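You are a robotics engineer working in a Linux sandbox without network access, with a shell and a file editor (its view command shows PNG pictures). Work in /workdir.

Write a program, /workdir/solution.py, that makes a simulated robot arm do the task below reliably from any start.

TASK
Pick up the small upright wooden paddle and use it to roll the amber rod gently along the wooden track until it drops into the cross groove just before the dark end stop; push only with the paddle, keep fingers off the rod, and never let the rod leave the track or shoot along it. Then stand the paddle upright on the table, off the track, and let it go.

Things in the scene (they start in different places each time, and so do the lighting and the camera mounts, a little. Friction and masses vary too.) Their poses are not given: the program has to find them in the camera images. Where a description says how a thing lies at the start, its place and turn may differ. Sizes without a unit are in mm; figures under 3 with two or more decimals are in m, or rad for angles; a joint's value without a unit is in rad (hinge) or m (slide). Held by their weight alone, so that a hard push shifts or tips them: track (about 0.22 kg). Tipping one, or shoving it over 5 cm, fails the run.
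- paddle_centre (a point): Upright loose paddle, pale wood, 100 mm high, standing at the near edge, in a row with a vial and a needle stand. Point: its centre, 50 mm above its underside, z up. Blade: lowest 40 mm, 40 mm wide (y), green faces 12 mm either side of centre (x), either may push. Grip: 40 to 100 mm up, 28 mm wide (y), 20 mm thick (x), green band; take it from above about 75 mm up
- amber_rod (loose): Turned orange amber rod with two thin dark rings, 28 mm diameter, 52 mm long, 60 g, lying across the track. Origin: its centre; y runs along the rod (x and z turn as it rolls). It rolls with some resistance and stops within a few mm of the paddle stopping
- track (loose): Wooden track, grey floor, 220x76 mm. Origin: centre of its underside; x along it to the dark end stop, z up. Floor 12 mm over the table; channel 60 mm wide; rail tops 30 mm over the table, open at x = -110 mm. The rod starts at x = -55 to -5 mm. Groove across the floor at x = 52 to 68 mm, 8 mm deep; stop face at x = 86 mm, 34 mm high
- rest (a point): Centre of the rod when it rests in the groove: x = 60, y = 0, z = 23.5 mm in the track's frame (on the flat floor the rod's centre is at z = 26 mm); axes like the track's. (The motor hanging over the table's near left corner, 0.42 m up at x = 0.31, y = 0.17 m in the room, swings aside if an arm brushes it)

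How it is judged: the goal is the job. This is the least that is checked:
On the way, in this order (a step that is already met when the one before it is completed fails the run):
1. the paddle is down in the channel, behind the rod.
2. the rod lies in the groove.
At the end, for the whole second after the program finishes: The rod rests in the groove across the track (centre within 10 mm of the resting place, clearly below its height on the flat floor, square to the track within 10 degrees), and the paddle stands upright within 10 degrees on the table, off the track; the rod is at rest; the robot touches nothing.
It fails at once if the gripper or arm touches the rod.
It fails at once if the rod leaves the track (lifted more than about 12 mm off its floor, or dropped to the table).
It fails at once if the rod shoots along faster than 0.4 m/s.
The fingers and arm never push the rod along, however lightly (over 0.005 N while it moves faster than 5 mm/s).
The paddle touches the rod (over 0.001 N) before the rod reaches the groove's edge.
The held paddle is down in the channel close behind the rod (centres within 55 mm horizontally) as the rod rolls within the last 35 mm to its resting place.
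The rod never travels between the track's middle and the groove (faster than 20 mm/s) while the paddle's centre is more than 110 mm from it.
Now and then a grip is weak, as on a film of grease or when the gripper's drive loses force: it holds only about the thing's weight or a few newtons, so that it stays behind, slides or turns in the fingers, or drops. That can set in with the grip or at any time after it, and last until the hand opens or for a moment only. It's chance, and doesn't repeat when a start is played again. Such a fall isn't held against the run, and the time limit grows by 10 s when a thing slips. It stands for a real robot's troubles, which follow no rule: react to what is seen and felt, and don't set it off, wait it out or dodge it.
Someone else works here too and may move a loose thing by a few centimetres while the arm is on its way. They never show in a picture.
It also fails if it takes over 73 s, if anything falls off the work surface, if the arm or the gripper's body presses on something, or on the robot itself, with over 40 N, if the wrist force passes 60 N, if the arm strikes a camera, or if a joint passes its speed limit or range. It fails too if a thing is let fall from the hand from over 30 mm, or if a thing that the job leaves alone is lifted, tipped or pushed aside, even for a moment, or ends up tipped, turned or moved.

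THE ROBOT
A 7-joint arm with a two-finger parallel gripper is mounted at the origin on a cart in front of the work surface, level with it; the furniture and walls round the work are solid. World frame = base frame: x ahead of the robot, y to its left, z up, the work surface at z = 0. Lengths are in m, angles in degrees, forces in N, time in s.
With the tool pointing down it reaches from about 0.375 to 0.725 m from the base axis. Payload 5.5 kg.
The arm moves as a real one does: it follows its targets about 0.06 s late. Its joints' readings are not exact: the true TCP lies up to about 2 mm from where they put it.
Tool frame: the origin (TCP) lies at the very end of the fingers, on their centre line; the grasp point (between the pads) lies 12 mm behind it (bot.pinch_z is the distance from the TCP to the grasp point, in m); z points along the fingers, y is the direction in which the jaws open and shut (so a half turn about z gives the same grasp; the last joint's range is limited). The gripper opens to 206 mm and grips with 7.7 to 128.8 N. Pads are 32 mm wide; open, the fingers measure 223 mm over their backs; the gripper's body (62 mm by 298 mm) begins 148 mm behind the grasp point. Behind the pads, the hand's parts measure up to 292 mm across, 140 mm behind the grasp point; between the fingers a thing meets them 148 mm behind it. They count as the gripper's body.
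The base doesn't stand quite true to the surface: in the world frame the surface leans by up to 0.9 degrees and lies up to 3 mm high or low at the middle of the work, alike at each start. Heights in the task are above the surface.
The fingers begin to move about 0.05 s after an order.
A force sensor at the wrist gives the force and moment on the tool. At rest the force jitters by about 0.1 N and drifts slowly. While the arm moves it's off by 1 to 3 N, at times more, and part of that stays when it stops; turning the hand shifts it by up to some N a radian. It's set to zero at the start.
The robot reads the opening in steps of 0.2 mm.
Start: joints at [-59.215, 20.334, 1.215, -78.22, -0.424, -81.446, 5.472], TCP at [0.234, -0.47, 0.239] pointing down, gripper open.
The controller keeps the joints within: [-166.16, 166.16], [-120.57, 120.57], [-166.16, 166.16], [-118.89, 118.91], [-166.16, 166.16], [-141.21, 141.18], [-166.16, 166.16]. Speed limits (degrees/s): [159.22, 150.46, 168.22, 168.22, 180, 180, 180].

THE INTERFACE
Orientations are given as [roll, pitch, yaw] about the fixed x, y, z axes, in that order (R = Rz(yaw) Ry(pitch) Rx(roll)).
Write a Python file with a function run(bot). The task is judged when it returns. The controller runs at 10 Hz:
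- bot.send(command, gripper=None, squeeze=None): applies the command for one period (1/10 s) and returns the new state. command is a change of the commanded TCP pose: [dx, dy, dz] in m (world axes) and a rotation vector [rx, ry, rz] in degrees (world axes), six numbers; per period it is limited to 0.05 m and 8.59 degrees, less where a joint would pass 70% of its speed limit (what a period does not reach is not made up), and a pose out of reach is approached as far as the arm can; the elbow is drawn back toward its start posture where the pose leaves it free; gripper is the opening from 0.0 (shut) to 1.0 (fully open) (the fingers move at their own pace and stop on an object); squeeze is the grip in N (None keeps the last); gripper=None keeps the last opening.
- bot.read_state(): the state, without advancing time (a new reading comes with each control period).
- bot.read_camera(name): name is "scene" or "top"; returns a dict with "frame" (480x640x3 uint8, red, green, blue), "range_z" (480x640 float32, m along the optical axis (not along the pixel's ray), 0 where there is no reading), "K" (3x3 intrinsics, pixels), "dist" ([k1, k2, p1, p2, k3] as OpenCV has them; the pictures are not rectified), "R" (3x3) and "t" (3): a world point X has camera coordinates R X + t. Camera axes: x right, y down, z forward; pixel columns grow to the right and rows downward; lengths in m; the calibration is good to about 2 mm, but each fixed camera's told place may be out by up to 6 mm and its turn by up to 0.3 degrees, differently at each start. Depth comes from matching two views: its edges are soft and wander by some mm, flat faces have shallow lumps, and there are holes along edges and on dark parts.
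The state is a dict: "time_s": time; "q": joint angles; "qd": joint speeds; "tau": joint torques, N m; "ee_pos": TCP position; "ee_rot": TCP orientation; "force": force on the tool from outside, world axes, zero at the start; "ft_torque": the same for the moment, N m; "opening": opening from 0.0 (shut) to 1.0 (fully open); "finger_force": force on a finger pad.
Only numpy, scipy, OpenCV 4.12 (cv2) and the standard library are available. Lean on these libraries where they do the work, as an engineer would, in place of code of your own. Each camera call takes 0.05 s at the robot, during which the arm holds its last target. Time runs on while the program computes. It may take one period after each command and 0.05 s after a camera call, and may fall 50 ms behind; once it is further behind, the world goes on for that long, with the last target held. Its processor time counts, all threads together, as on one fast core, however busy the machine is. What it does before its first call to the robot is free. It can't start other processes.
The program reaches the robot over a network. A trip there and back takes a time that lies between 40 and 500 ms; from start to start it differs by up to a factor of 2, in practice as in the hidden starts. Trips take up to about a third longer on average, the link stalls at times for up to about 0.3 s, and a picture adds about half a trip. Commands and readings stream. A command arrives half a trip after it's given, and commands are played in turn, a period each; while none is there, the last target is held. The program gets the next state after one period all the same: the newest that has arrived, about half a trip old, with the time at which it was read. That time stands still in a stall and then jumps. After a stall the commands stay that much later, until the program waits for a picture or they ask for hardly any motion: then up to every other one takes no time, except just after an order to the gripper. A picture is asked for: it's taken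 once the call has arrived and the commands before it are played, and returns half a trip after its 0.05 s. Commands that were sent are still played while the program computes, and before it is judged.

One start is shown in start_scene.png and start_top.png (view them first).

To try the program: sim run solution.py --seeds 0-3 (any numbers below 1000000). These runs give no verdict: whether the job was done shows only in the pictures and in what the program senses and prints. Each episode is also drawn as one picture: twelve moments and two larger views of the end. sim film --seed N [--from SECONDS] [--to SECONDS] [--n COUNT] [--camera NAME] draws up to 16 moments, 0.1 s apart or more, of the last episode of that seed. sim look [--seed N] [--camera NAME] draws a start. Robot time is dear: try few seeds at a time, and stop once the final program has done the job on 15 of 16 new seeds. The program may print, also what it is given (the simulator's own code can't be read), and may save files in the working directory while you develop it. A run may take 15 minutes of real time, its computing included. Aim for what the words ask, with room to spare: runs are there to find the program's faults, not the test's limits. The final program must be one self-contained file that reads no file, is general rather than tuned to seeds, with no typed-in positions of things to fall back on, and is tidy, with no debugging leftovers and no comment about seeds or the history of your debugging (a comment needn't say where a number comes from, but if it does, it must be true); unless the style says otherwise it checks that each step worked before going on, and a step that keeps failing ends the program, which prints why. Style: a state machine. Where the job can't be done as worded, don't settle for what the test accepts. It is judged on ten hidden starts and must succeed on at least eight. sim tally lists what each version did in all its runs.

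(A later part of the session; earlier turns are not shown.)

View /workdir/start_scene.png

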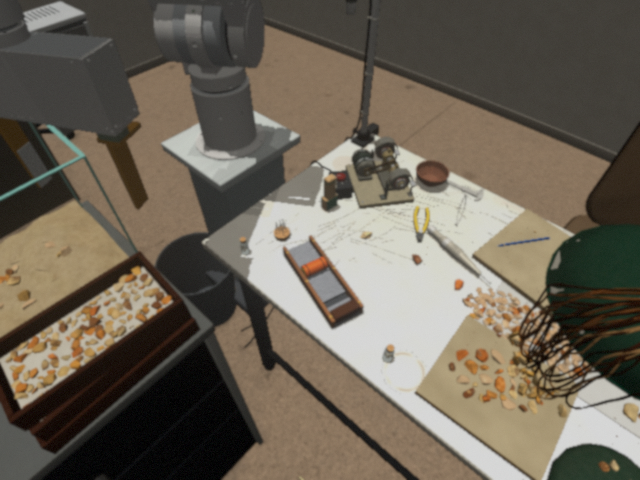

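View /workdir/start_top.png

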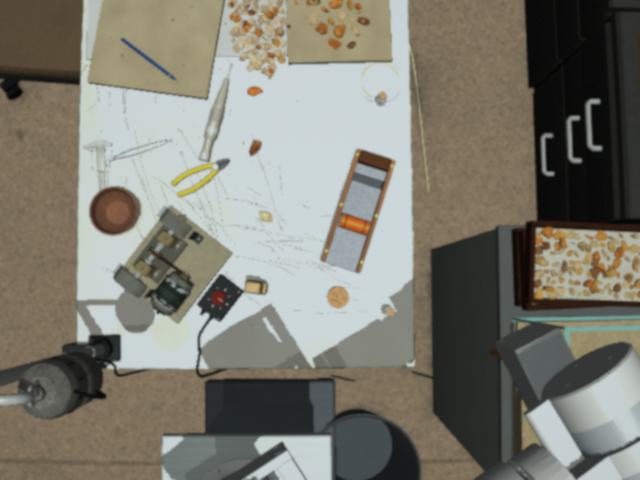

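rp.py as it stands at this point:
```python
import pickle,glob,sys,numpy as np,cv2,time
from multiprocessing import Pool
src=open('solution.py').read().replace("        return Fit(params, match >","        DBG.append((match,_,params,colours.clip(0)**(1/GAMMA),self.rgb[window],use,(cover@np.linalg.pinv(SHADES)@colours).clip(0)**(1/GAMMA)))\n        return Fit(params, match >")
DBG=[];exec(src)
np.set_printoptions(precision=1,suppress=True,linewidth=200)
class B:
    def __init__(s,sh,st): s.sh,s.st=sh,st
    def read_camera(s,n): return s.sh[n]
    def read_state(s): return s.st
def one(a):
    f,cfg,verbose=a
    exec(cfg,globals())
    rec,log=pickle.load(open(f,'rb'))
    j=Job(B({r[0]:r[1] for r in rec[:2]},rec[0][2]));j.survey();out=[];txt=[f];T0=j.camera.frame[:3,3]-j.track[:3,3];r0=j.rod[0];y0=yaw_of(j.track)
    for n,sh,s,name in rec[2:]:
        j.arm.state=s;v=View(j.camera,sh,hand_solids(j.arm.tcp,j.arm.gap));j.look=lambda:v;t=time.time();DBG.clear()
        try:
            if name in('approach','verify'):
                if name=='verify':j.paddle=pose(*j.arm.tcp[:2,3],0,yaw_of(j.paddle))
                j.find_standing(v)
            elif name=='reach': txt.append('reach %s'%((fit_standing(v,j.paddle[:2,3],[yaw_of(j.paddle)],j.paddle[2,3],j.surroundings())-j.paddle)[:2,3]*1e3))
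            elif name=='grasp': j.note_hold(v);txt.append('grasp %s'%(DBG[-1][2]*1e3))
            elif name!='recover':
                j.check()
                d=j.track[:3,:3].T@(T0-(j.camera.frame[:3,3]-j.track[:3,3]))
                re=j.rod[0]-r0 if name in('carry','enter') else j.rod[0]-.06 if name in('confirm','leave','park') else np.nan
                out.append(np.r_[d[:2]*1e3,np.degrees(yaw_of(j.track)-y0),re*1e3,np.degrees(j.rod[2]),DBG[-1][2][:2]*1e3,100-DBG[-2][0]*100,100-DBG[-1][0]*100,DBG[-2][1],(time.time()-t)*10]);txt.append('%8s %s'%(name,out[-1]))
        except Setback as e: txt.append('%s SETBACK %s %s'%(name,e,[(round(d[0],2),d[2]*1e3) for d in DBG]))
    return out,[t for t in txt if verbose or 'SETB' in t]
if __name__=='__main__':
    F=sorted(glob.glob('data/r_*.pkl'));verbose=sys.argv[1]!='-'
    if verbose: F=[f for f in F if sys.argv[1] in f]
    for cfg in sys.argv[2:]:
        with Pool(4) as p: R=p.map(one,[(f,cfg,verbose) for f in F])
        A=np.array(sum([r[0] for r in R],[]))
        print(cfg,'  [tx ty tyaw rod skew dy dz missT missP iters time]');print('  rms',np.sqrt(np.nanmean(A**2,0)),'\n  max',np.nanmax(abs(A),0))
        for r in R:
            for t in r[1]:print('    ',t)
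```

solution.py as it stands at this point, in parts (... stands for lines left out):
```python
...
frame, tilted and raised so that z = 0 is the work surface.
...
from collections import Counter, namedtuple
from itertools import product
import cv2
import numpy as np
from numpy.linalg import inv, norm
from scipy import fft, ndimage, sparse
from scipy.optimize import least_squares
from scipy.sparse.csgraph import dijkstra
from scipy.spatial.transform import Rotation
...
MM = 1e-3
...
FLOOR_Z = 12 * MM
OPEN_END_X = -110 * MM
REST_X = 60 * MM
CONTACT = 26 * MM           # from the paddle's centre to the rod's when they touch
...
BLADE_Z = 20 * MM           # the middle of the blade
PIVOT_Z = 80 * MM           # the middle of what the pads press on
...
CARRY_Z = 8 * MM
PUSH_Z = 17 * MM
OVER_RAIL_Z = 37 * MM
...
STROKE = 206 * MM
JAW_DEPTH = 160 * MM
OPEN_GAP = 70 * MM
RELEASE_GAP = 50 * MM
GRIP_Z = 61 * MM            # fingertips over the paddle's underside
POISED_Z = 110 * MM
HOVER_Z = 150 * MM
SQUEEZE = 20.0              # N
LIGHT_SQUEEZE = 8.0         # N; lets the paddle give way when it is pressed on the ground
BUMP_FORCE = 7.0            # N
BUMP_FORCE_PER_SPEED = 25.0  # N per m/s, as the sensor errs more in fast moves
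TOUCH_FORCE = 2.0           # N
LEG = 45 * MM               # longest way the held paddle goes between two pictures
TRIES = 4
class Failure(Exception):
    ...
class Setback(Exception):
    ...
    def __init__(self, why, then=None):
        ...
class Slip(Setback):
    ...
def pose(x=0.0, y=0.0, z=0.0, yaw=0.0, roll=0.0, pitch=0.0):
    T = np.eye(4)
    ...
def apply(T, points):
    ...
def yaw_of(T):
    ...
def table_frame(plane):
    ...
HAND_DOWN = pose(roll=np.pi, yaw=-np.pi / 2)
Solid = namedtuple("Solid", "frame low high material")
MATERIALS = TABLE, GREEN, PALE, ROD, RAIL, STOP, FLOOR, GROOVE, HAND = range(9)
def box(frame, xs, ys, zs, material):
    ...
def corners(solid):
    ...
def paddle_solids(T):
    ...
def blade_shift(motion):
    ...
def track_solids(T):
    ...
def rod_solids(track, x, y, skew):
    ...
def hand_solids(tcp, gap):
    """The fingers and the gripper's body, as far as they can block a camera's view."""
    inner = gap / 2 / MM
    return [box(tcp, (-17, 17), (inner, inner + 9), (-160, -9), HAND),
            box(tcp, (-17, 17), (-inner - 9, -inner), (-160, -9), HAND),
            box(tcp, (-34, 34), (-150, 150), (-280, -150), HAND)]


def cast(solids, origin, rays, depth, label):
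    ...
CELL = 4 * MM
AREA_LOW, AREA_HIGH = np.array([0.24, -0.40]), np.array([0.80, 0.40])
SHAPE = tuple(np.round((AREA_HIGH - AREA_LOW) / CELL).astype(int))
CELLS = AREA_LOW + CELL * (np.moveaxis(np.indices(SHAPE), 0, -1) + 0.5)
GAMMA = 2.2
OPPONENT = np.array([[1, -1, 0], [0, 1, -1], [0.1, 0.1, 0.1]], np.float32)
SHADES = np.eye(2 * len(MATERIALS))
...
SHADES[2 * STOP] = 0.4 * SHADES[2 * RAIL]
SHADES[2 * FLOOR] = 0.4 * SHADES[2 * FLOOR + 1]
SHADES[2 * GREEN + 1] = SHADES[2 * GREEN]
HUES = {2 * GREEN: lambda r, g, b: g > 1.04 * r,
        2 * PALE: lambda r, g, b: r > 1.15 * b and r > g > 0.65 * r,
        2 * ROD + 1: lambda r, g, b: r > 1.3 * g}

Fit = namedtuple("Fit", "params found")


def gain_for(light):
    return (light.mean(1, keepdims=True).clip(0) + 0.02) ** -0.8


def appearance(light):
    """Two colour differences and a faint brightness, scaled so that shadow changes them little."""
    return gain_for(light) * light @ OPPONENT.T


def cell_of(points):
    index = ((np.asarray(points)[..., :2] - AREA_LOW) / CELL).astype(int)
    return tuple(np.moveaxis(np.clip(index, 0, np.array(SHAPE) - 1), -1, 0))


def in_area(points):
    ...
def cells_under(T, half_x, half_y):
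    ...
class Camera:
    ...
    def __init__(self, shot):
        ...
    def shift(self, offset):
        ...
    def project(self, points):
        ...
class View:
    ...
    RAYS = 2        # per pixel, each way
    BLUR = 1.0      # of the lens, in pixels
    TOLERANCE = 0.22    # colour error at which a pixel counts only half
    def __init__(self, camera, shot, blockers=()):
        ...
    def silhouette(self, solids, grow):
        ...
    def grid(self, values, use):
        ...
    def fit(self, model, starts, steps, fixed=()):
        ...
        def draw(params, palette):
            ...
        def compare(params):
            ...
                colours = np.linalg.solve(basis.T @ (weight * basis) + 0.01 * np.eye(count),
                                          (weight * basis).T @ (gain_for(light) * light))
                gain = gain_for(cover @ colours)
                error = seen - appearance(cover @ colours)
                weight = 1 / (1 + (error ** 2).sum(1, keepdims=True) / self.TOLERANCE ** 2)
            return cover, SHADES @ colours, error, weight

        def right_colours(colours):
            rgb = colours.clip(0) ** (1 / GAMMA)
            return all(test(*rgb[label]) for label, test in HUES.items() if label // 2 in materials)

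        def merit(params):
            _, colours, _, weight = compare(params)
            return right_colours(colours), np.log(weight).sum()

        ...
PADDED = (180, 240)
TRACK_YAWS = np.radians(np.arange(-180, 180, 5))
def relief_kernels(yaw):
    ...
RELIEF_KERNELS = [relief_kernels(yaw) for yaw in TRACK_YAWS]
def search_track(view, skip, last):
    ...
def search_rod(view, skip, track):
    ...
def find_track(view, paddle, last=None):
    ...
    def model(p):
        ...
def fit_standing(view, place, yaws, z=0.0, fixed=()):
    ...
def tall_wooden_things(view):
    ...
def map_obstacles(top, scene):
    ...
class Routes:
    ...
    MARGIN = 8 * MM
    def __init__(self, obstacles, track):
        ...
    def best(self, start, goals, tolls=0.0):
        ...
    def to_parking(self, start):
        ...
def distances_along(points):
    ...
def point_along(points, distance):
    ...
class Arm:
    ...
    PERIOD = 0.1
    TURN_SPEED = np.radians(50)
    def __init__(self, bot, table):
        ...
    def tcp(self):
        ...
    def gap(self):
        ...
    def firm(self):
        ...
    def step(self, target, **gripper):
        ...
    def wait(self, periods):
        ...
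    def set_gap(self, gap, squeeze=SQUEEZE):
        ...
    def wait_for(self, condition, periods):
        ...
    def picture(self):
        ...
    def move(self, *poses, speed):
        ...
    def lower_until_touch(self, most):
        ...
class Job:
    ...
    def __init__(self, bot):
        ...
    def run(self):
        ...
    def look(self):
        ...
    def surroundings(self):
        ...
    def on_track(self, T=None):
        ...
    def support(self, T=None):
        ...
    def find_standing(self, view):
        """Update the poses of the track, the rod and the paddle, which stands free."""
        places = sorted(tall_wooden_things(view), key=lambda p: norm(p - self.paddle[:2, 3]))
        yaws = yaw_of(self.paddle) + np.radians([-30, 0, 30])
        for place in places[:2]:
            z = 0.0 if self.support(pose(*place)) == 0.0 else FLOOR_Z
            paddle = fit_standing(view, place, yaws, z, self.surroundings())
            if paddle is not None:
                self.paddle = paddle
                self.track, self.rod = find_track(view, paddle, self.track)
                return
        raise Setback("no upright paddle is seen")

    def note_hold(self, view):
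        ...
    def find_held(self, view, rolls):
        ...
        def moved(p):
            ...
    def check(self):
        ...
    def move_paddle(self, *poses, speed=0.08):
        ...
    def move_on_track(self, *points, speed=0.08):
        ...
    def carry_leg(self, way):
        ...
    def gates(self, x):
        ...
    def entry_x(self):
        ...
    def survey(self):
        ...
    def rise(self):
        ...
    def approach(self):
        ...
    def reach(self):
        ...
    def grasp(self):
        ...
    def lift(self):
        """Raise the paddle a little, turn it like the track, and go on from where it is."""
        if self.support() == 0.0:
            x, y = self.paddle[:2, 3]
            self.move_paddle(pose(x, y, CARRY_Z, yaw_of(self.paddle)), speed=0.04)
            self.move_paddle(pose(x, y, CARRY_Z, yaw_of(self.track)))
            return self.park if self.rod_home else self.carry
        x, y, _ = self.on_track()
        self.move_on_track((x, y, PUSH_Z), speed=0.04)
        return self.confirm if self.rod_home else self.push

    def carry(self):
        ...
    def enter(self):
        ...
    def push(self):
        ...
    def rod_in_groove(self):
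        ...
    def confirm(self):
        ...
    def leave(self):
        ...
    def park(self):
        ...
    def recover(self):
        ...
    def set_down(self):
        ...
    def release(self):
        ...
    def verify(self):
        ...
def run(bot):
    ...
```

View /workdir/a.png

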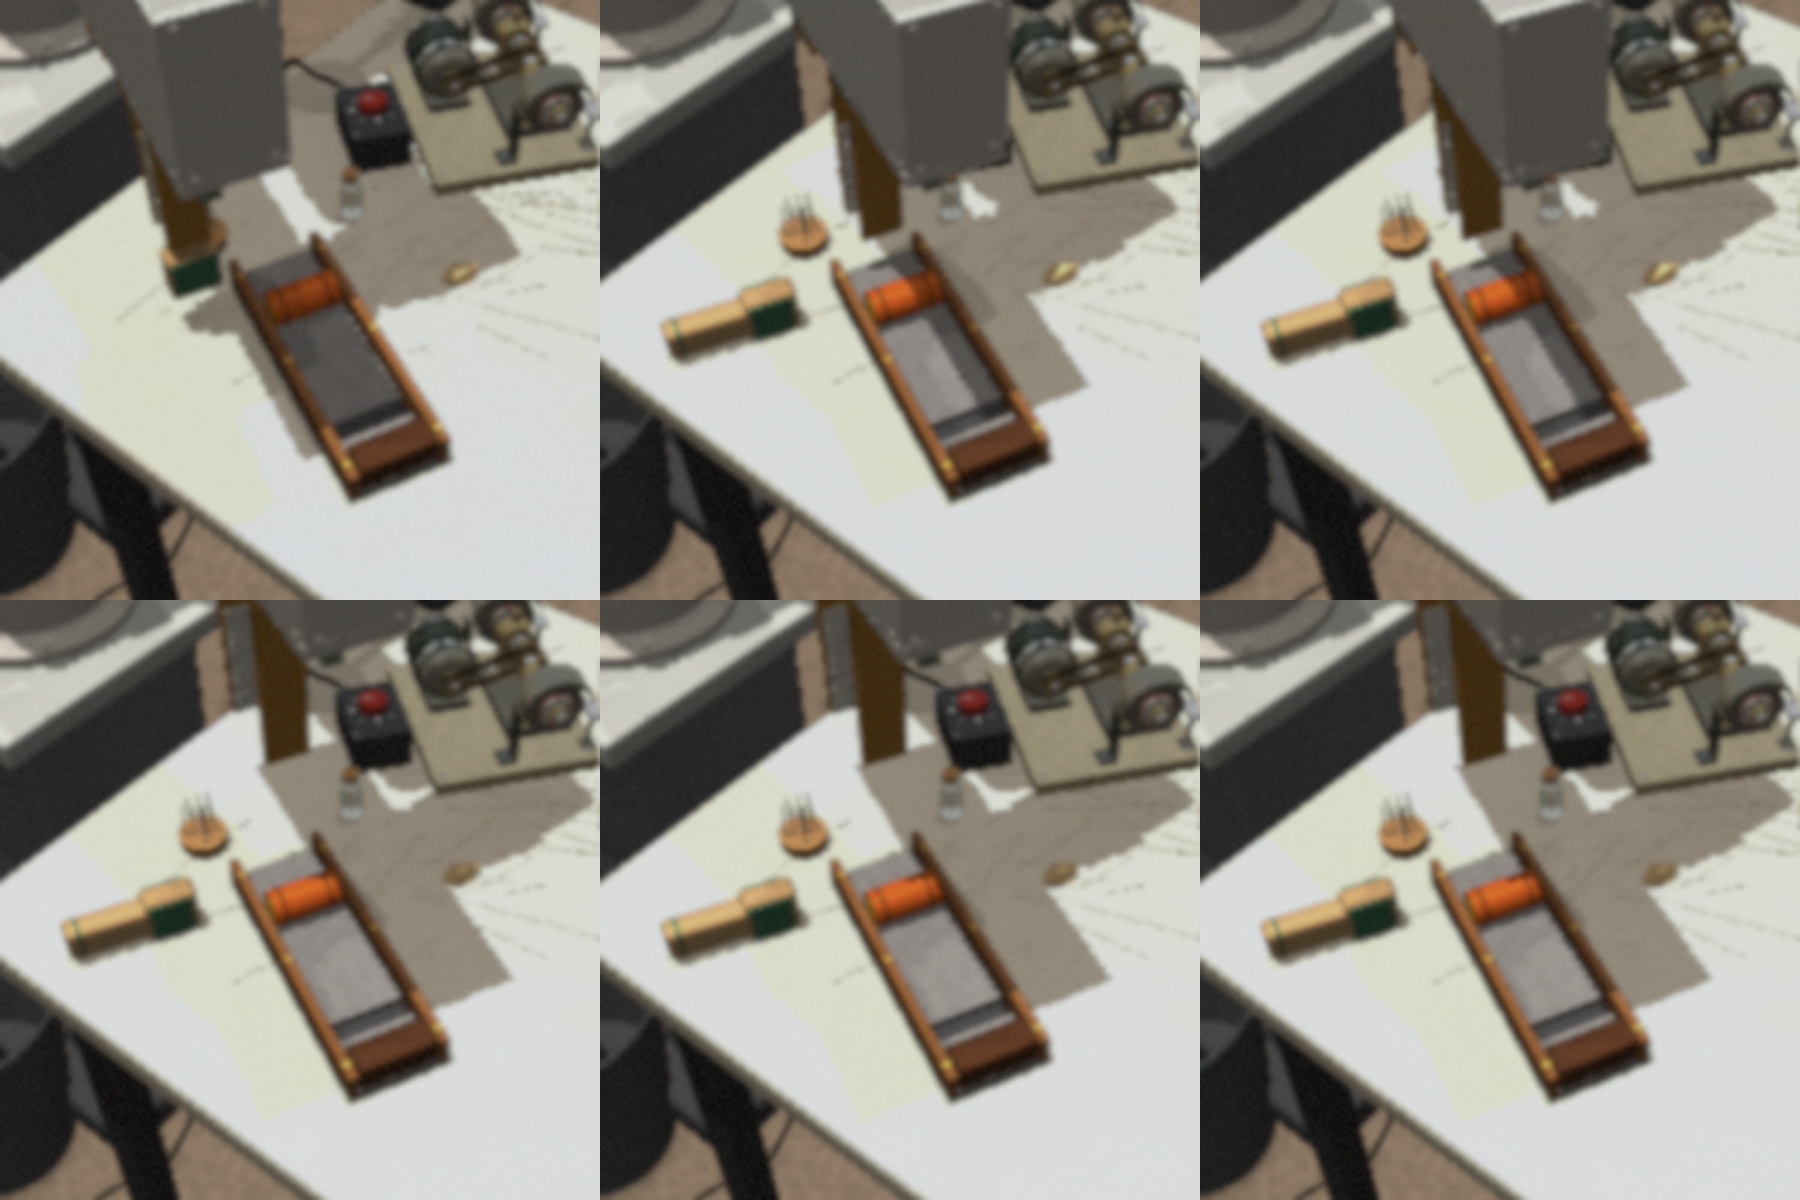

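```bash
cd /workdir; python3 - <<'E'
s=open('solution.py').read()
def rep(a,b):
    global s
    assert s.count(a)==1,(s.count(a),a); s=s.replace(a,b)
rep('''            z = 0.0 if self.support(pose(*place)) == 0.0 else FLOOR_Z
''','''            z = FLOOR_Z if cells_under(self.track, 110 * MM, 30 * MM)[cell_of(place)] else 0.0
''')
rep('''        if self.support() == 0.0:
            x, y = self.paddle[:2, 3]''','''        if self.paddle[2, 3] < FLOOR_Z / 2:
            x, y = self.paddle[:2, 3]''')
rep("(-34, 34), (-150, 150), (-280, -150)","(-31, 31), (-149, 149), (-280, -155)")
open('solution.py','w').write(s)
E
cat > t9.py <<'E'
import rp,glob,pickle,numpy as np
from multiprocessing import Pool
exec(rp.src.replace("DBG.append((match,_,","CNT.append((on_model.sum(),match,len(steps),len(fixed),(cover[:,2]>.5).sum(),colours[2].clip(1e-6)**(1/GAMMA),colours[4].clip(1e-6)**(1/GAMMA)));DBG.append((match,_,"),rp.__dict__)
rp.CNT=[]
def f(fn):
    rp.CNT.clear();o,t=rp.one((fn,'',False));C=[c for c in rp.CNT if c[2]<=3]
    T=[c[1] for c in rp.CNT if c[2]==6]
    return fn,'minpx',min(c[0] for c in C),'green',min(c[4] for c in C),'match %.2f track %.2f'%(min(c[1] for c in C),min(T)),'g/r %.2f r/b %.2f r/g %.2f-%.2f'%(min(c[5][1]/c[5][0] for c in C),min(c[6][0]/c[6][2] for c in C),min(c[6][0]/c[6][1] for c in C),max(c[6][0]/c[6][1] for c in C)),len(t)
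with Pool(4) as p:
    for r in p.map(f,sorted(glob.glob('data/r_*.pkl'))[:14]): print(*r)
E
OMP_NUM_THREADS=1 python3 t9.py
```

```text
multiprocessing.pool.RemoteTraceback: 
"""
Traceback (most recent call last):
  File "/workdir/t9.py", line 6, in f
    rp.CNT.clear();o,t=rp.one((fn,'',False));C=[c for c in rp.CNT if c[2]<=3]
                       ~~~~~~^^^^^^^^^^^^^^^
  File "/workdir/rp.py", line 24, in one
    j.check()
    ~~~~~~~^^
  File "<string>", line 739, in check
TypeError: unsupported operand type(s) for -: 'float' and 'NoneType'
"""

The above exception was the direct cause of the following exception:

Traceback (most recent call last):
  File "/workdir/t9.py", line 10, in <module>
    for r in p.map(f,sorted(glob.glob('data/r_*.pkl'))[:14]): print(*r)
             ~~~~~^^^^^^^^^^^^^^^^^^^^^^^^^^^^^^^^^^^^^^^^^^
TypeError: unsupported operand type(s) for -: 'float' and 'NoneType'
```

```bash
cd /workdir; sed -i 's/j.survey();out=/j.survey();j.empty_force=99;out=/' rp.py; OMP_NUM_THREADS=1 python3 t9.py
```

```text
data/r_17666995498.pkl minpx 275 green 130 match 1.00 track 0.94 g/r 1.53 r/b 1.44 r/g 1.16-1.22 0
data/r_17682322921.pkl minpx 256 green 158 match 0.98 track 0.94 g/r 1.62 r/b 1.49 r/g 1.17-1.22 0
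data/r_17682892069.pkl minpx 292 green 127 match 1.00 track 0.92 g/r 1.15 r/b 1.29 r/g 1.14-1.20 0
data/r_17704194213.pkl minpx 279 green 143 match 0.94 track 0.96 g/r 1.56 r/b 1.54 r/g 1.19-1.21 0
data/r_18002316376.pkl minpx 306 green 155 match 0.98 track 0.91 g/r 1.46 r/b 1.68 r/g 1.23-1.30 0
data/r_18009155993.pkl minpx 238 green 95 match 0.99 track 0.96 g/r 1.13 r/b 1.46 r/g 1.18-1.23 0
data/r_18012061346.pkl minpx 283 green 134 match 1.00 track 0.97 g/r 1.18 r/b 1.46 r/g 1.18-1.24 0
data/r_18022092031.pkl minpx 284 green 133 match 1.00 track 0.94 g/r 1.46 r/b 1.44 r/g 1.16-1.22 0
data/r_18074216771.pkl minpx 278 green 141 match 0.98 track 0.95 g/r 1.14 r/b 1.40 r/g 1.17-1.22 0
data/r_18085500151.pkl minpx 287 green 142 match 0.99 track 0.94 g/r 1.12 r/b 1.53 r/g 1.26-1.32 0
data/r_18289220977.pkl minpx 298 green 123 match 0.98 track 0.95 g/r 1.17 r/b 1.34 r/g 1.14-1.17 9
data/r_18302209455.pkl minpx 288 green 145 match 1.00 track 0.96 g/r 1.50 r/b 1.68 r/g 1.27-1.31 1
data/r_18311441920.pkl minpx 252 green 149 match 0.98 track 0.98 g/r 1.54 r/b 1.61 r/g 1.23-1.28 1
data/r_18316619809.pkl minpx 236 green 118 match 0.97 track 0.95 g/r 1.06 r/b 1.19 r/g 1.09-1.28 1
```

```bash
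cd /workdir; python3 - <<'E'
s=open('solution.py').read()
def rep(a,b):
    global s
    assert s.count(a)==1,(s.count(a),a); s=s.replace(a,b)
a=s.index('HUES = {');b=s.index('\nFit = namedtuple');s=s[:a]+s[b:]
a=s.index('        def right_colours');b=s.index('        def merit');s=s[:a]+s[b:]
s=s.replace('right_colours(colours)','right_colours(materials, colours)')
rep('''def cell_of(points):''','''def right_colours(materials, colours):
    """Whether fitted colours are those of an orange rod, or else of pale wood with a green face."""
    rgb = colours.clip(1e-6) ** (1 / GAMMA)
    redness = rgb[:, 0] / rgb[:, 1]
    if ROD in materials:
        return redness[2 * ROD + 1] > 1.3
    face, wood = redness[2 * GREEN], redness[2 * PALE]
    return face < min(1.0, wood / 1.15) and 1.0 < wood < 1.55 and rgb[2 * PALE].argmin() == 2


def cell_of(points):''')
open('solution.py','w').write(s)
E
OMP_NUM_THREADS=1 python3 rp.py - ""  | cut -c1-150; awk 'length>100{print FILENAME": "FNR}' solution.py; python3 -m pyflakes solution.py; sed -n '1,60p;150,345p' solution.py
```

```bash
cd /workdir; sed -n '490,1000p' solution.py
```

```text
   [tx ty tyaw rod skew dy dz missT missP iters time]
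  rms [1.6 0.3 0.1 1.  0.9 0.7 1.4 3.  0.7 2.6 2.8] 
  max [7.2 0.8 0.5 2.5 3.2 2.8 4.8 8.7 6.1 9.  5.9]
     push SETBACK the paddle slid -3 mm aside and 5 mm down [(np.float64(0.96), array([ 624.2, -168.5, -343.3,    5.1,   -0.6,  -19.4])), (np.float64(
     push SETBACK the paddle slid -2 mm aside and 5 mm down [(np.float64(0.95), array([ 624.4, -168.5, -341.5,   45. ,   -1.2,  -10.8])), (np.float64(
     push SETBACK the paddle slid -2 mm aside and 6 mm down [(np.float64(0.96), array([ 624.7, -168.6, -338.4,   61.1,   -1.9,  -25.4])), (np.float64(
     push SETBACK the paddle slid -2 mm aside and 6 mm down [(np.float64(0.96), array([ 624.7, -168.6, -339. ,   61. ,   -1.9,  -23.3])), (np.float64(
     confirm SETBACK the paddle slid -1 mm aside and 6 mm down [(np.float64(0.95), array([ 624.7, -168.8, -341.8,   60.3,   -1.1,    4.7])), (np.float
     leave SETBACK the paddle slid -1 mm aside and 5 mm down [(np.float64(0.96), array([ 624.6, -168.8, -341.1,   60.4,   -1.5,    9.2])), (np.float64
     leave SETBACK the paddle slid -2 mm aside and 4 mm down [(np.float64(0.99), array([ 624.9, -169.1, -338.3,   59.8,    1.3,   -0.3])), (np.float64
     park SETBACK the paddle slid -1 mm aside and 5 mm down [(np.float64(0.99), array([ 624.8, -169.1, -338.4,   59.8,    1.3,    4.1])), (np.float64(
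     park SETBACK the paddle slid -1 mm aside and 5 mm down [(np.float64(0.99), array([ 624.9, -169. , -339.2,   59.8,    1.1,    3.3])), (np.float64(
     carry SETBACK the grip went slack []
     leave SETBACK the grip went slack []
     enter SETBACK the grip went slack []
     push SETBACK the paddle slid -1 mm aside and 6 mm down [(np.float64(0.95), array([ 624.9, -168.6, -343. ,    6.6,   -0.7,  -27.9])), (np.float64(
     carry SETBACK the grip went slack []
     carry SETBACK the grip went slack []
     push SETBACK the grip went slack []
     verify SETBACK no upright paddle is seen [(np.float64(1.0), array([  473.2,   154.4, -1158.8]))]
solution.py: 623
"""Roll the amber rod into the track's groove with the paddle, then stand the paddle aside.

The program is a state machine (class Job). It moves in short legs and takes a picture after
each, in which it finds the track, the rod and the paddle anew. The paddle is carried only just
clear of what lies under it, so that if it slips it comes to stand between the fingers; it is
then set down and taken again.

Lengths are in m and angles in rad. Poses are 4x4 matrices in the table's frame: the robot's
frame, tilted and raised so that z = 0 is the work surface.
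"""
from collections import Counter, namedtuple
from itertools import product

import cv2
import numpy as np
from numpy.linalg import inv, norm
from scipy import fft, ndimage, sparse
from scipy.optimize import least_squares
from scipy.sparse.csgraph import dijkstra
from scipy.spatial.transform import Rotation

cv2.setNumThreads(1)
MM = 1e-3

# The track, in its own frame
FLOOR_Z = 12 * MM
OPEN_END_X = -110 * MM
REST_X = 60 * MM
CONTACT = 26 * MM           # from the paddle's centre to the rod's when they touch

# The paddle, from its underside
BLADE_Z = 20 * MM           # the middle of the blade
PIVOT_Z = 80 * MM           # the middle of what the pads press on

# Heights of the paddle's underside over the table
CARRY_Z = 8 * MM
PUSH_Z = 17 * MM
OVER_RAIL_Z = 37 * MM

# The hand
STROKE = 206 * MM
JAW_DEPTH = 160 * MM
OPEN_GAP = 70 * MM
RELEASE_GAP = 50 * MM
GRIP_Z = 61 * MM            # fingertips over the paddle's underside
POISED_Z = 110 * MM
HOVER_Z = 150 * MM
SQUEEZE = 20.0              # N
LIGHT_SQUEEZE = 8.0         # N; lets the paddle give way when it is pressed on the ground
BUMP_FORCE = 7.0            # N
BUMP_FORCE_PER_SPEED = 25.0  # N per m/s, as the sensor errs more in fast moves
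TOUCH_FORCE = 2.0           # N

LEG = 45 * MM               # longest way the held paddle goes between two pictures
TRIES = 4


class Failure(Exception):
    """The job cannot go on; the text says why."""

    for s in solids:
        R = s.frame[:3, :3].T
        o = (R @ (origin - s.frame[:3, 3])).astype(np.float32)
        d = R.astype(np.float32) @ rays
        d[d == 0] = 1e-9
        a = (s.low - o).astype(np.float32)[:, None] / d
        b = (s.high - o).astype(np.float32)[:, None] / d
        near, far = np.minimum(a, b), np.maximum(a, b)
        if s.material == ROD:
            dd, od = d[0] ** 2 + d[2] ** 2, o[0] * d[0] + o[2] * d[2]
            square = float(s.high[0]) ** 2 * dd - (o[0] * d[2] - o[2] * d[0]) ** 2
            root = np.sqrt(np.maximum(square, 0))
            near[0] = near[2] = (-od - root) / dd
            far[0] = far[2] = (-od + root) / dd
        enter = near.max(0)
        hit = np.flatnonzero((enter < far.min(0)) & (enter < depth))
        depth[hit] = enter[hit]
        if s.material == ROD:
            top = o[2] + enter[hit] * d[2, hit] > 0.5 * s.high[2]
        else:
            top = near[abs(R[:, 2]).argmax(), hit] == enter[hit]
        label[hit] = 2 * s.material + top


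# ---------------------------------------------------------------------------- cameras

# A grid over the part of the plane that the arm reaches
CELL = 4 * MM
AREA_LOW, AREA_HIGH = np.array([0.24, -0.40]), np.array([0.80, 0.40])
SHAPE = tuple(np.round((AREA_HIGH - AREA_LOW) / CELL).astype(int))
CELLS = AREA_LOW + CELL * (np.moveaxis(np.indices(SHAPE), 0, -1) + 0.5)

GAMMA = 2.2
OPPONENT = np.array([[1, -1, 0], [0, 1, -1], [0.1, 0.1, 0.1]], np.float32)


# Each label has a colour of its own, but narrow faces are only shades of a broad one.
SHADES = np.eye(2 * len(MATERIALS))
SHADES[2 * ROD] = 0.5 * SHADES[2 * ROD + 1]
SHADES[2 * STOP] = 0.4 * SHADES[2 * RAIL]
SHADES[2 * FLOOR] = 0.4 * SHADES[2 * FLOOR + 1]
SHADES[2 * GREEN + 1] = SHADES[2 * GREEN]

Fit = namedtuple("Fit", "params found")


def gain_for(light):
    return (light.mean(1, keepdims=True).clip(0) + 0.02) ** -0.8


def appearance(light):
    """Two colour differences and a faint brightness, scaled so that shadow changes them little."""
    return gain_for(light) * light @ OPPONENT.T


def right_colours(materials, colours):
    """Whether fitted colours are those of an orange rod, or else of pale wood with a green face."""
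    rgb = colours.clip(1e-6) ** (1 / GAMMA)
    redness = rgb[:, 0] / rgb[:, 1]
    if ROD in materials:
        return redness[2 * ROD + 1] > 1.3
    face, wood = redness[2 * GREEN], redness[2 * PALE]
    return face < min(1.0, wood / 1.15) and 1.0 < wood < 1.55 and rgb[2 * PALE].argmin() == 2


def cell_of(points):
    index = ((np.asarray(points)[..., :2] - AREA_LOW) / CELL).astype(int)
    return tuple(np.moveaxis(np.clip(index, 0, np.array(SHAPE) - 1), -1, 0))


def in_area(points):
    x, y = points[..., 0], points[..., 1]
    return (x > AREA_LOW[0]) & (x < AREA_HIGH[0]) & (y > AREA_LOW[1]) & (y < AREA_HIGH[1])


def cells_under(T, half_x, half_y):
    """The grid's cells within a rectangle centred on the pose T."""
    return np.all(abs((CELLS - T[:2, 3]) @ T[:2, :2]) < (half_x, half_y), -1)


class Camera:
    """A fixed camera, placed in the table's frame by the surface that it sees."""

    def __init__(self, shot):
        self.K, self.dist = shot["K"], np.asarray(shot["dist"], float)
        h, w = shot["range_z"].shape
        pixels = np.mgrid[:h, :w][::-1].transpose(1, 2, 0).astype(np.float32)
        flat = cv2.undistortPoints(pixels.reshape(-1, 1, 2), self.K, self.dist)
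        self.rays = np.dstack([flat.reshape(h, w, 2), np.ones((h, w), np.float32)])
        told = np.eye(4)
        told[:3, :3], told[:3, 3] = shot["R"], shot["t"]

        points = apply(inv(told), (self.rays * shot["range_z"][..., None])[::3, ::3])
        level = in_area(points) & (abs(points[..., 2]) < 25 * MM)
        if level.sum() < 500:
            raise Failure("a camera does not see the table")
        points, colours = points[level], shot["frame"][::3, ::3][level]
        bare = colours.min(1) > 0.8 * np.percentile(colours.min(1), 75)
        points, self.white = points[bare], np.median(colours[bare], 0).astype(np.float32)
        basis = np.c_[points[:, :2], np.ones(len(points))]
        self.plane = least_squares(lambda p: basis @ p - points[:, 2], np.zeros(3),
                                   lambda p: basis.copy(), loss="cauchy", f_scale=3 * MM).x
        self.frame = inv(table_frame(self.plane)) @ inv(told)

    def shift(self, offset):
        self.frame = pose(*offset) @ self.frame

    def project(self, points):
        local = apply(inv(self.frame), np.reshape(points, (-1, 3)))
        return cv2.projectPoints(local, np.zeros(3), np.zeros(3), self.K, self.dist)[0][:, 0]


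class View:
    """One picture: white-balanced colours, a point for each pixel, and what the hand hides."""

    RAYS = 2        # per pixel, each way
    BLUR = 1.0      # of the lens, in pixels
    TOLERANCE = 0.22    # colour error at which a pixel counts only half

    def __init__(self, camera, shot, blockers=()):
        self.camera = camera
        self.rgb = shot["frame"].astype(np.float32) / camera.white
        self.points = cv2.transform(camera.rays * shot["range_z"][..., None], camera.frame[:3])
        self.z = self.points[..., 2]
        self.hidden = self.silhouette(blockers, 2)
        self.valid = (shot["range_z"] > 0) & in_area(self.points) & ~self.hidden

    def silhouette(self, solids, grow):
        mask = np.zeros(self.z.shape, np.uint8)
        for s in solids:
            hull = cv2.convexHull(np.round(self.camera.project(corners(s))).astype(np.int32))
            cv2.fillConvexPoly(mask, hull, 1)
        return cv2.dilate(mask, np.ones((2 * grow + 1,) * 2, np.uint8)) > 0

    def grid(self, values, use):
        """The mean of a per-pixel value in each cell of the grid; NaN where there is none."""
        use = use & self.valid
        index = np.ravel_multi_index(cell_of(self.points[use]), SHAPE)
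        count = np.bincount(index, minlength=np.prod(SHAPE))
        total = np.bincount(index, values[use], len(count))
        return np.where(count > 0, total / np.maximum(count, 1), np.nan).reshape(SHAPE)

    def fit(self, model, starts, steps, fixed=()):
        """Adjust the solids model(params) until a drawing of them matches the picture.

        Each material takes the colour that suits it best, so the lighting does not matter, and
        brightness counts for little, so shadows hardly do. The search begins at the best of
        `starts`, and moves on the scale of `steps`. The `fixed` solids are drawn too. The thing
        counts as found if most of its pixels agree and its colours are of the right kind.
        """
        starts, steps = np.array(starts, float), np.array(steps, float)
        count = 2 * len(MATERIALS)
        materials = {s.material for s in model(starts[0])}
        region = self.silhouette([s for start in starts for s in model(start)], 3)
        x, y, w, h = cv2.boundingRect(region.astype(np.uint8))
        window = np.s_[max(y - 2, 0):y + h + 2, max(x - 2, 0):x + w + 2]
        use = (region & ~self.hidden)[window]
        if use.sum() < 60:
            return Fit(starts[0], False)

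        finer = dict(dsize=None, fx=self.RAYS, fy=self.RAYS)
        drawn = cv2.dilate(use.astype(np.uint8), np.ones((5, 5), np.uint8))
        drawn = cv2.resize(drawn, interpolation=cv2.INTER_NEAREST, **finer) > 0
        rays = cv2.resize(self.camera.rays[window], **finer)[drawn]
        rays = (self.camera.frame[:3, :3] @ rays.T).astype(np.float32)
        origin = self.camera.frame[:3, 3]
        fixed_depth = np.full(rays.shape[1], np.inf, np.float32)
        fixed_label = np.zeros(rays.shape[1], np.uint8)
        cast(fixed, origin, rays, fixed_depth, fixed_label)

        light = self.rgb[window][use] ** GAMMA          # the lens blurs linear light
        seen = appearance(light)

        def draw(params, palette):
            label, labels = fixed_label.copy(), np.zeros(drawn.shape, np.uint8)
            cast(model(params), origin, rays, fixed_depth.copy(), label)
            labels[drawn] = label
            image = np.take(palette.astype(np.float32), labels, axis=0)
            image = cv2.resize(image, use.shape[::-1], interpolation=cv2.INTER_AREA)
            return cv2.GaussianBlur(image, (5, 5), self.BLUR)[use]

        def compare(params):
            """Each label's cover of the pixels and its colour; each pixel's error and weight."""
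            cover, weight, gain = draw(params, SHADES), 1.0, gain_for(light)
            for _ in range(3):
                basis = gain * cover
                colours = np.linalg.solve(basis.T @ (weight * basis) + 0.01 * np.eye(count),
                                          (weight * basis).T @ (gain_for(light) * light))
                gain = gain_for(cover @ colours)
                error = seen - appearance(cover @ colours)
                weight = 1 / (1 + (error ** 2).sum(1, keepdims=True) / self.TOLERANCE ** 2)
            return cover, SHADES @ colours, error, weight

        def merit(params):
            _, colours, _, weight = compare(params)
            return right_colours(materials, colours), np.log(weight).sum()
```

```text
        """The cheapest goal's index, its cost and the way to it; None if no way is clear.

        The start itself may be tight, as the paddle may stand close to something.
        """
        source = np.ravel_multi_index(cell_of(start), SHAPE)
        costs, before = dijkstra(self.graph, directed=False, indices=source,
                                 return_predecessors=True)
        nodes = np.ravel_multi_index(cell_of(goals), SHAPE)
        costs = costs[nodes] + tolls
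        for goal in np.argsort(costs)[:3]:
            chain = [nodes[goal]]
            while before[chain[-1]] >= 0:
                chain.append(before[chain[-1]])
            way = np.vstack([start, CELLS.reshape(-1, 2)[chain[-2:0:-1]], goals[goal]])
            tight = self.room[cell_of(way)] < self.MARGIN
            if not np.any(tight & (norm(way - start, axis=1) > 25 * MM)):
                return goal, costs[goal], cv2.approxPolyDP(np.float32(way), 2 * MM, False)[:, 0]
        return None

    def to_parking(self, start):
        """The same as best(), for the places with plenty of room to stand the paddle in."""
        places = CELLS[self.room >= 30 * MM]
        return self.best(start, places) if len(places) else None


def distances_along(points):
    return np.r_[0, np.cumsum(norm(np.diff(points, axis=0), axis=1))]


def point_along(points, distance):
    return np.array([np.interp(distance, distances_along(points), c) for c in np.transpose(points)])


# ---------------------------------------------------------------------------- the arm

class Arm:
    """Smooth, force-guarded moves of the hand, in the table's frame."""

    PERIOD = 0.1
    TURN_SPEED = np.radians(50)

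    def __init__(self, bot, table):
        self.bot, self.table = bot, table
        self.state = bot.read_state()
        self.target = self.tcp
        self.squeeze = SQUEEZE
        self.holding = False

    @property
    def tcp(self):
        roll, pitch, yaw = np.radians(self.state["ee_rot"])
        return inv(self.table) @ pose(*self.state["ee_pos"], yaw, roll, pitch)

    @property
    def gap(self):
        return self.state["opening"] * STROKE

    @property
    def firm(self):
        """Whether the fingers press properly on something as thick as the paddle's grip."""
        return (abs(self.gap - 20 * MM) < 2.5 * MM
                and self.state["finger_force"] > 0.6 * self.squeeze)

    def step(self, target, **gripper):
        old, new = self.table @ self.target, self.table @ target
        turn = Rotation.from_matrix(new[:3, :3] @ old[:3, :3].T).as_rotvec(degrees=True)
        self.state = self.bot.send(np.r_[new[:3, 3] - old[:3, 3], turn], **gripper)
        self.target = target

    def wait(self, periods):
        for _ in range(periods):
            self.step(self.target)

    def set_gap(self, gap, squeeze=SQUEEZE):
        self.squeeze = squeeze
        self.step(self.target, gripper=gap / STROKE, squeeze=squeeze)

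    def wait_for(self, condition, periods):
        for _ in range(periods):
            if condition():
                break
            self.wait(1)
        return condition()

    def picture(self):
        """A picture from the scene camera with the arm at rest, which also trims the target."""
        self.wait(1)
        shot = self.bot.read_camera("scene")
        self.state = self.bot.read_state()
        if self.wait_for(lambda: abs(self.state["qd"]).max() < 3.0, 10):
            # A small error is mostly overshoot, which changes sign with the next move.
            error = (self.tcp - self.target)[:3, 3]
            self.target = self.tcp if norm(error) > 5 * MM else pose(*error / 4) @ self.target
        return shot

    def move(self, *poses, speed):
        """Go through the poses, at most at `speed`. On a bump, go back the same way."""
        start = self.target
        limit = norm(self.state["force"]) + BUMP_FORCE + BUMP_FORCE_PER_SPEED * speed
        points = [T[:3, 3] for T in (start, *poses)]
        length = distances_along(points)[-1]
        turn = Rotation.from_matrix(poses[-1][:3, :3] @ start[:3, :3].T).as_rotvec()
        duration = np.pi / 2 * max(length / speed, norm(turn) / self.TURN_SPEED)
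        phases = np.linspace(0, np.pi, max(int(np.ceil(duration / self.PERIOD)), 3) + 1)[1:]
        passed = [start]
        for share in (1 - np.cos(phases)) / 2:
            target = pose(*point_along(points, share * length))
            target[:3, :3] = Rotation.from_rotvec(share * turn).as_matrix() @ start[:3, :3]
            self.step(target)
            if norm(self.state["force"]) > limit:
                for earlier in reversed(passed):
                    self.step(earlier)
                raise Setback("the hand bumped into something")
            if self.holding and not self.firm:
                raise Slip("the grip went slack")
            passed.append(target)

    def lower_until_touch(self, most):
        """Creep down until the wrist feels the support, by `most` at most."""
        force, stride = self.state["force"][2], 0.4 * MM
        for _ in range(round(most / stride)):
            self.step(pose(z=-stride) @ self.target)
            if self.state["force"][2] - force > TOUCH_FORCE:
                self.step(pose(z=stride) @ self.target)
                break


# ---------------------------------------------------------------------------- the job

class Job:
    """The state machine. Each state is a method that returns the next state, or None at the end.

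    survey -> rise -> approach -> reach -> grasp -> lift -> carry -> enter -> push -> confirm
    -> leave -> park -> set_down -> release -> verify. A slip leads to recover -> set_down, and verify then
    goes back to approach; lift picks the job up where it was left.
    """

    def __init__(self, bot):
        self.bot = bot
        self.arm = self.camera = self.obstacles = self.travel_z = None
        self.track = self.rod = self.paddle = None
        self.held = None            # the paddle's pose in the hand's frame
        self.taken_at = None        # where on the table it was gripped
        self.last_shift = None      # of its blade since then, as last seen
        self.empty_force = None     # upward force on the empty hand
        self.push_end = REST_X - CONTACT - 3 * MM
        self.rod_home = False

    def run(self):
        state, setbacks = self.survey, Counter()
        while state is not None:
            name = state.__name__
            try:
                state = state()
            except Setback as setback:
                print(f"{name}: {setback}")
                setbacks[name] += 1
                if setbacks[name] >= TRIES:
                    raise Failure(f"the step '{name}' keeps failing: {setback}") from None
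                if isinstance(setback, Slip):
                    state = self.recover
                elif name == "grasp":
                    state = self.release
                else:
                    state = setback.then or state

    # ------------------------------------------------------------------------ seeing

    def look(self):
        shot = self.arm.picture()
        return View(self.camera, shot, hand_solids(self.arm.tcp, self.arm.gap))

    def surroundings(self):
        return track_solids(self.track) + rod_solids(self.track, *self.rod)

    def on_track(self, T=None):
        """x, y and z of a pose, by default the paddle's, in the track's frame."""
        return (inv(self.track) @ (self.paddle if T is None else T))[:3, 3]

    def support(self, T=None):
        """Height of the flat ground under the paddle; None if it is astride the track's edge."""
        x, y, _ = self.on_track(T)
        if abs(x) > 121 * MM or abs(y) > 57 * MM:
            return 0.0
        return FLOOR_Z if x > OPEN_END_X + 10 * MM and abs(y) < 12 * MM else None

    def find_standing(self, view):
        """Update the poses of the track, the rod and the paddle, which stands free."""
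        places = sorted(tall_wooden_things(view), key=lambda p: norm(p - self.paddle[:2, 3]))
        yaws = yaw_of(self.paddle) + np.radians([-30, 0, 30])
        for place in places[:2]:
            z = FLOOR_Z if cells_under(self.track, 110 * MM, 30 * MM)[cell_of(place)] else 0.0
            paddle = fit_standing(view, place, yaws, z, self.surroundings())
            if paddle is not None:
                self.paddle = paddle
                self.track, self.rod = find_track(view, paddle, self.track)
                return
        raise Setback("no upright paddle is seen")

    def note_hold(self, view):
        """Measure how the paddle, gripped but still standing, sits in the hand."""
        centred = self.arm.tcp @ inv(HAND_DOWN)
        upright = pose(*centred[:2, 3], self.paddle[2, 3], yaw_of(centred))
        fit = view.fit(lambda p: paddle_solids(upright @ pose(*p)),
                       [[0, y * MM] for y in (-8, 0, 8)], [MM, MM], self.surroundings())
        along, aside = fit.params
        if not fit.found or abs(aside) > 7 * MM or abs(along) > 12 * MM:
            raise Setback("the paddle does not sit squarely in the fingers")
        # The jaws have centred the paddle, so an offset along them is the camera's error.
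        error = upright[:2, 0] * along
        self.camera.shift(-error)
        self.track = pose(*-error) @ self.track
        self.obstacles = ndimage.shift(self.obstacles, -error / CELL, order=0, mode="nearest")
        self.paddle = upright @ pose(y=aside)
        self.held = inv(self.arm.tcp) @ self.paddle
        self.taken_at, self.last_shift = self.paddle[:2, 3], np.zeros(3)

    def find_held(self, view, rolls):
        """How the paddle has moved in the fingers: its pose now, in the frame that it should have.

        It can slide between the pads and turn about the line through them. None if it is not seen.
        """
        expected = self.arm.tcp @ self.held

        def moved(p):
            return pose(0, p[0], p[1] + BLADE_Z, roll=p[2]) @ pose(z=-BLADE_Z)

        drops = np.arange(0, max(expected[2, 3], 0) + 4 * MM, 8 * MM)
        starts = [[(PIVOT_Z - BLADE_Z) * np.sin(roll), -drop, roll]
                  for drop in drops for roll in rolls]
        fit = view.fit(lambda p: paddle_solids(expected @ moved(p)), starts, [MM, MM, 0.07],
                       self.surroundings())
        return moved(fit.params) if fit.found else None

    def check(self):
        """Look while holding the paddle: update the track and the rod, and notice a slip."""
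        view = self.look()
        self.paddle = self.arm.tcp @ self.held
        if not self.arm.firm:
            raise Slip("the grip went slack")
        self.track, self.rod = find_track(view, self.paddle, self.track)
        moved = self.find_held(view, [0.0])
        if moved is None:
            raise Slip("the paddle is not seen where it should be")
        shift = blade_shift(moved)
        # The camera and the arm drift apart a little with the distance from the grasp.
        drift = 0.012 * norm(self.paddle[:2, 3] - self.taken_at)
        if norm(shift) > 4.5 * MM + drift or norm(shift - self.last_shift) > 3.5 * MM:
            raise Slip(f"the paddle slid {shift[1] / MM:.0f} mm aside "
                       f"and {-shift[2] / MM:.0f} mm down")
        self.last_shift = shift
        if self.arm.state["force"][2] - self.empty_force > TOUCH_FORCE:
            raise Slip("the paddle presses on the ground")

    # ------------------------------------------------------------------------ moving the paddle

    def move_paddle(self, *poses, speed=0.08):
        self.arm.move(*(T @ inv(self.held) for T in poses), speed=speed)
        self.paddle = poses[-1]

    def move_on_track(self, *points, speed=0.08):
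        self.move_paddle(*(self.track @ pose(*point) for point in points), speed=speed)

    def carry_leg(self, way):
        """Carry the paddle one leg along a way over the table. True if that was the last."""
        along = distances_along(way)
        length = along[-1] / max(np.ceil(along[-1] / LEG), 1)
        points = [*way[1:][along[1:] < length], point_along(way, length)]
        self.move_paddle(*(pose(*point, CARRY_Z, yaw_of(self.track)) for point in points))
        return along[-1] <= LEG

    def gates(self, x):
        """Places from which to pass into the channel, or out of it, at x.

        Each is given as x, y in the track's frame, the height to pass at, and a toll in m of
        detour: the open end is preferred, because there the paddle need not be lifted high.
        """
        return np.array([[OPEN_END_X - 24 * MM, 0, PUSH_Z, 0.0],
                         [x, 70 * MM, OVER_RAIL_Z, 0.5],
                         [x, -70 * MM, OVER_RAIL_Z, 0.5]])

    def entry_x(self):
        return self.rod[0] - CONTACT - 14 * MM

    # ------------------------------------------------------------------------ states

    def survey(self):
        """Find everything with both cameras, and meet their placing errors half way."""
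        shots = [self.bot.read_camera(name) for name in ("scene", "top")]
        cameras = [Camera(shot) for shot in shots]
        scene, top = map(View, cameras, shots)
        yaws = np.radians(np.arange(-90, 90, 30))
        from_above = tall_wooden_things(top)
        found = (fit_standing(scene, place, yaws) for place in tall_wooden_things(scene)
                 if any(norm(place - other) < 35 * MM for other in from_above))
        paddle = next((T for T in found if T is not None), None)
        if paddle is None:
            raise Setback("no upright paddle is seen")
        track, self.rod = find_track(scene, paddle)
        half = (find_track(top, paddle, track)[0] - track)[:2, 3] / 2
        if norm(half) > 15 * MM:
            raise Setback("the cameras disagree about the track")
        cameras[0].shift(half)
        cameras[1].shift(-half)
        self.track, self.paddle = pose(*half) @ track, pose(*half) @ paddle

        scene, top = map(View, cameras, shots)
        self.obstacles = (map_obstacles(top, scene) & ~cells_under(self.track, 122 * MM, 50 * MM)
                          & ~cells_under(self.paddle, 26 * MM, 32 * MM))
        self.camera = cameras[0]
        self.arm = Arm(self.bot, table_frame((cameras[0].plane + cameras[1].plane) / 2))
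        self.travel_z = self.arm.tcp[2, 3] + JAW_DEPTH + 25 * MM
        return self.rise

    def rise(self):
        """Draw the open hand straight up, for it may start astride something, and swing it in."""
        self.arm.move(pose(z=self.travel_z - self.arm.target[2, 3]) @ self.arm.target, speed=0.3)
        self.arm.set_gap(OPEN_GAP)
        self.arm.move(self.paddle @ pose(z=self.travel_z) @ HAND_DOWN, speed=0.4)
        return self.approach

    def approach(self):
        """Hover over the paddle and see where it stands now."""
        self.arm.set_gap(OPEN_GAP)
        self.arm.move(self.paddle @ pose(z=HOVER_Z) @ HAND_DOWN, speed=0.3)
        self.find_standing(self.look())
        return self.reach

    def reach(self):
        """Bring the fingertips to just over the paddle, and look once more before going on."""
        self.arm.move(self.paddle @ pose(z=POISED_Z) @ HAND_DOWN, speed=0.1)
        paddle = fit_standing(self.look(), self.paddle[:2, 3], [yaw_of(self.paddle)],
                              self.paddle[2, 3], self.surroundings())
        if paddle is None or norm((paddle - self.paddle)[:2, 3]) > 5 * MM:
            raise Setback("the paddle is not where it was", then=self.approach)
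        return self.grasp

    def grasp(self):
        """Take the paddle by its grip."""
        arm = self.arm
        self.empty_force = arm.state["force"][2]
        arm.move(self.paddle @ pose(z=GRIP_Z) @ HAND_DOWN, speed=0.08)
        for squeeze in (LIGHT_SQUEEZE, SQUEEZE):
            arm.set_gap(0.0, squeeze)
            if not arm.wait_for(lambda: arm.firm, 20):
                raise Setback("the fingers did not close firmly on the paddle")
        self.note_hold(self.look())
        arm.holding = True
        return self.lift

    def lift(self):
        """Raise the paddle a little, turn it like the track, and go on from where it is."""
        if self.paddle[2, 3] < FLOOR_Z / 2:
            x, y = self.paddle[:2, 3]
            self.move_paddle(pose(x, y, CARRY_Z, yaw_of(self.paddle)), speed=0.04)
            self.move_paddle(pose(x, y, CARRY_Z, yaw_of(self.track)))
            return self.park if self.rod_home else self.carry
        x, y, _ = self.on_track()
        self.move_on_track((x, y, PUSH_Z), speed=0.04)
        return self.confirm if self.rod_home else self.push

    def carry(self):
        """One leg towards the best gate into the channel."""
        self.check()
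        gates = self.gates(self.entry_x())
        places = apply(self.track, gates[:, :3])[:, :2]
        route = Routes(self.obstacles, self.track).best(self.paddle[:2, 3], places, gates[:, 3])
        if route is None:
            raise Setback("there is no clear way to the channel")
        gate, _, way = route
        if self.carry_leg(way):
            self.move_on_track(gates[gate, :3])
            return self.enter
        return self.carry

    def enter(self):
        """From a gate, put the paddle into the channel behind the rod."""
        self.check()
        place = self.on_track()[:2]
        gates = self.gates(self.entry_x())
        at_gate = norm(gates[:, :2] - place, axis=1) < 6 * MM
        if at_gate[0]:
            self.move_on_track(gates[0, :3], (OPEN_END_X, 0, PUSH_Z), speed=0.05)
        elif at_gate.any() or self.support() == FLOOR_Z:
            self.move_on_track((self.entry_x(), 0, OVER_RAIL_Z))
            self.move_on_track((self.entry_x(), 0, PUSH_Z), speed=0.05)
        else:
            return self.carry
        return self.push

    def push(self):
        """Roll the rod on by one leg; the last is slow and ends as the rod tips into the groove."""
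        self.check()
        x, y, _ = self.on_track()
        if abs(y) > 12 * MM or x > self.rod[0]:
            raise Slip("the paddle is not in the channel behind the rod")
        last_leg = 18 * MM
        left = self.push_end - last_leg - x
        if left > 7 * MM:
            self.move_on_track((x + left / np.ceil(left / LEG), 0, PUSH_Z), speed=0.05)
            return self.push
        self.move_on_track((self.push_end, 0, PUSH_Z), speed=0.02)
        self.arm.wait(3)
        self.move_on_track((self.push_end - last_leg, 0, PUSH_Z), speed=0.05)
        return self.confirm

    def rod_in_groove(self):
        return abs(self.rod[0] - REST_X) < 7 * MM and abs(self.rod[2]) < np.radians(9)

    def confirm(self):
        """With the paddle drawn back, see that the rod stays in the groove."""
        self.check()
        self.rod_home = self.rod_in_groove()
        if self.rod_home:
            return self.leave
        if self.rod[0] > REST_X + 7 * MM:
            raise Setback("the rod lies beyond the groove")
        self.push_end += 3 * MM
        raise Setback("the rod does not rest squarely in the groove", then=self.push)

    def leave(self):
        """Take the paddle out of the channel, by the gate with the best way to a parking place."""
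        x = self.on_track()[0]
        routes = Routes(self.obstacles, self.track)
        options = []
        for gate in self.gates(x):
            place = apply(self.track, gate[:3])[:2]
            route = routes.room[cell_of(place)] >= Routes.MARGIN and routes.to_parking(place)
            if route:
                options.append((route[1] + gate[3], gate))
        if not options:
            raise Failure("there is no clear place to stand the paddle")
        gate = min(options, key=lambda option: option[0])[1]
        if gate[1] == 0:
            for stop in np.linspace(x, gate[0], int(np.ceil((x - gate[0]) / (2 * LEG))) + 1)[1:]:
                self.move_on_track((stop, 0, PUSH_Z), speed=0.1)
                self.check()
        else:
            self.move_on_track((x, 0, gate[2]))
            self.check()
            self.move_on_track(gate[:3])
        self.move_on_track((*gate[:2], CARRY_Z))
        return self.park

    def park(self):
        """One leg towards the nearest place with room all round."""
        self.check()
        route = Routes(self.obstacles, self.track).to_parking(self.paddle[:2, 3])
        if route is None:
            raise Setback("there is no clear place to stand the paddle")
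        if self.carry_leg(route[2]):
            self.check()
            return self.set_down
        return self.park

    def recover(self):
        """After a slip, bring the paddle upright over flat ground, to be set down there."""
        self.arm.holding = False
        view = self.look()
        self.paddle = self.arm.tcp @ self.held
        if self.arm.gap < 12 * MM:
            return self.release
        moved = self.find_held(view, np.radians(np.arange(-45, 46, 15)))
        if moved is not None:
            if abs(moved[2, 1]) < np.sin(np.radians(8)):
                moved = pose(*blade_shift(moved))
            self.held = self.held @ moved
            self.paddle = self.paddle @ moved
        x, y, z = self.on_track()
        if self.support() == FLOOR_Z:
            x, y = min(x, self.rod[0] - CONTACT - 8 * MM), 0.0
        if self.support(self.track @ pose(x, y)) is None:
            if abs(y) > 34 * MM:
                y = np.sign(y) * 70 * MM
            else:
                x, y = (x if x > OPEN_END_X + 10 * MM else OPEN_END_X - 24 * MM), 0.0
        spot = self.track @ pose(x, y)
        z = max(z, self.support(spot) + 2 * MM)
        self.move_paddle(pose(*spot[:2, 3], z, yaw_of(self.paddle)), speed=0.05)
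        return self.set_down

    def set_down(self):
        """Lower the paddle until it stands."""
        self.arm.holding = False
        self.arm.set_gap(0.0, LIGHT_SQUEEZE)
        self.move_paddle(pose(*self.paddle[:2, 3], self.support() + 2.5 * MM, yaw_of(self.paddle)),
                         speed=0.04)
        self.arm.wait(2)
        self.arm.lower_until_touch(6 * MM)
        return self.release

    def release(self):
        """Open the fingers and draw them up clear of the paddle."""
        arm = self.arm
        arm.set_gap(RELEASE_GAP)
        if not arm.wait_for(lambda: arm.gap > 0.9 * RELEASE_GAP, 30):
            raise Setback("the fingers do not open")
        arm.move(pose(z=HOVER_Z + FLOOR_Z - arm.target[2, 3]) @ arm.target, speed=0.15)
        return self.verify

    def verify(self):
        """See whether the job is done; if not, take the paddle again."""
        self.find_standing(self.look())
        self.rod_home = self.rod_in_groove()
        x, y, _ = self.on_track()
        if self.rod_home and (abs(x) > 142 * MM or abs(y) > 78 * MM):
            print("done: the rod rests in the groove and the paddle stands on the table")
            return None
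        return self.approach
```

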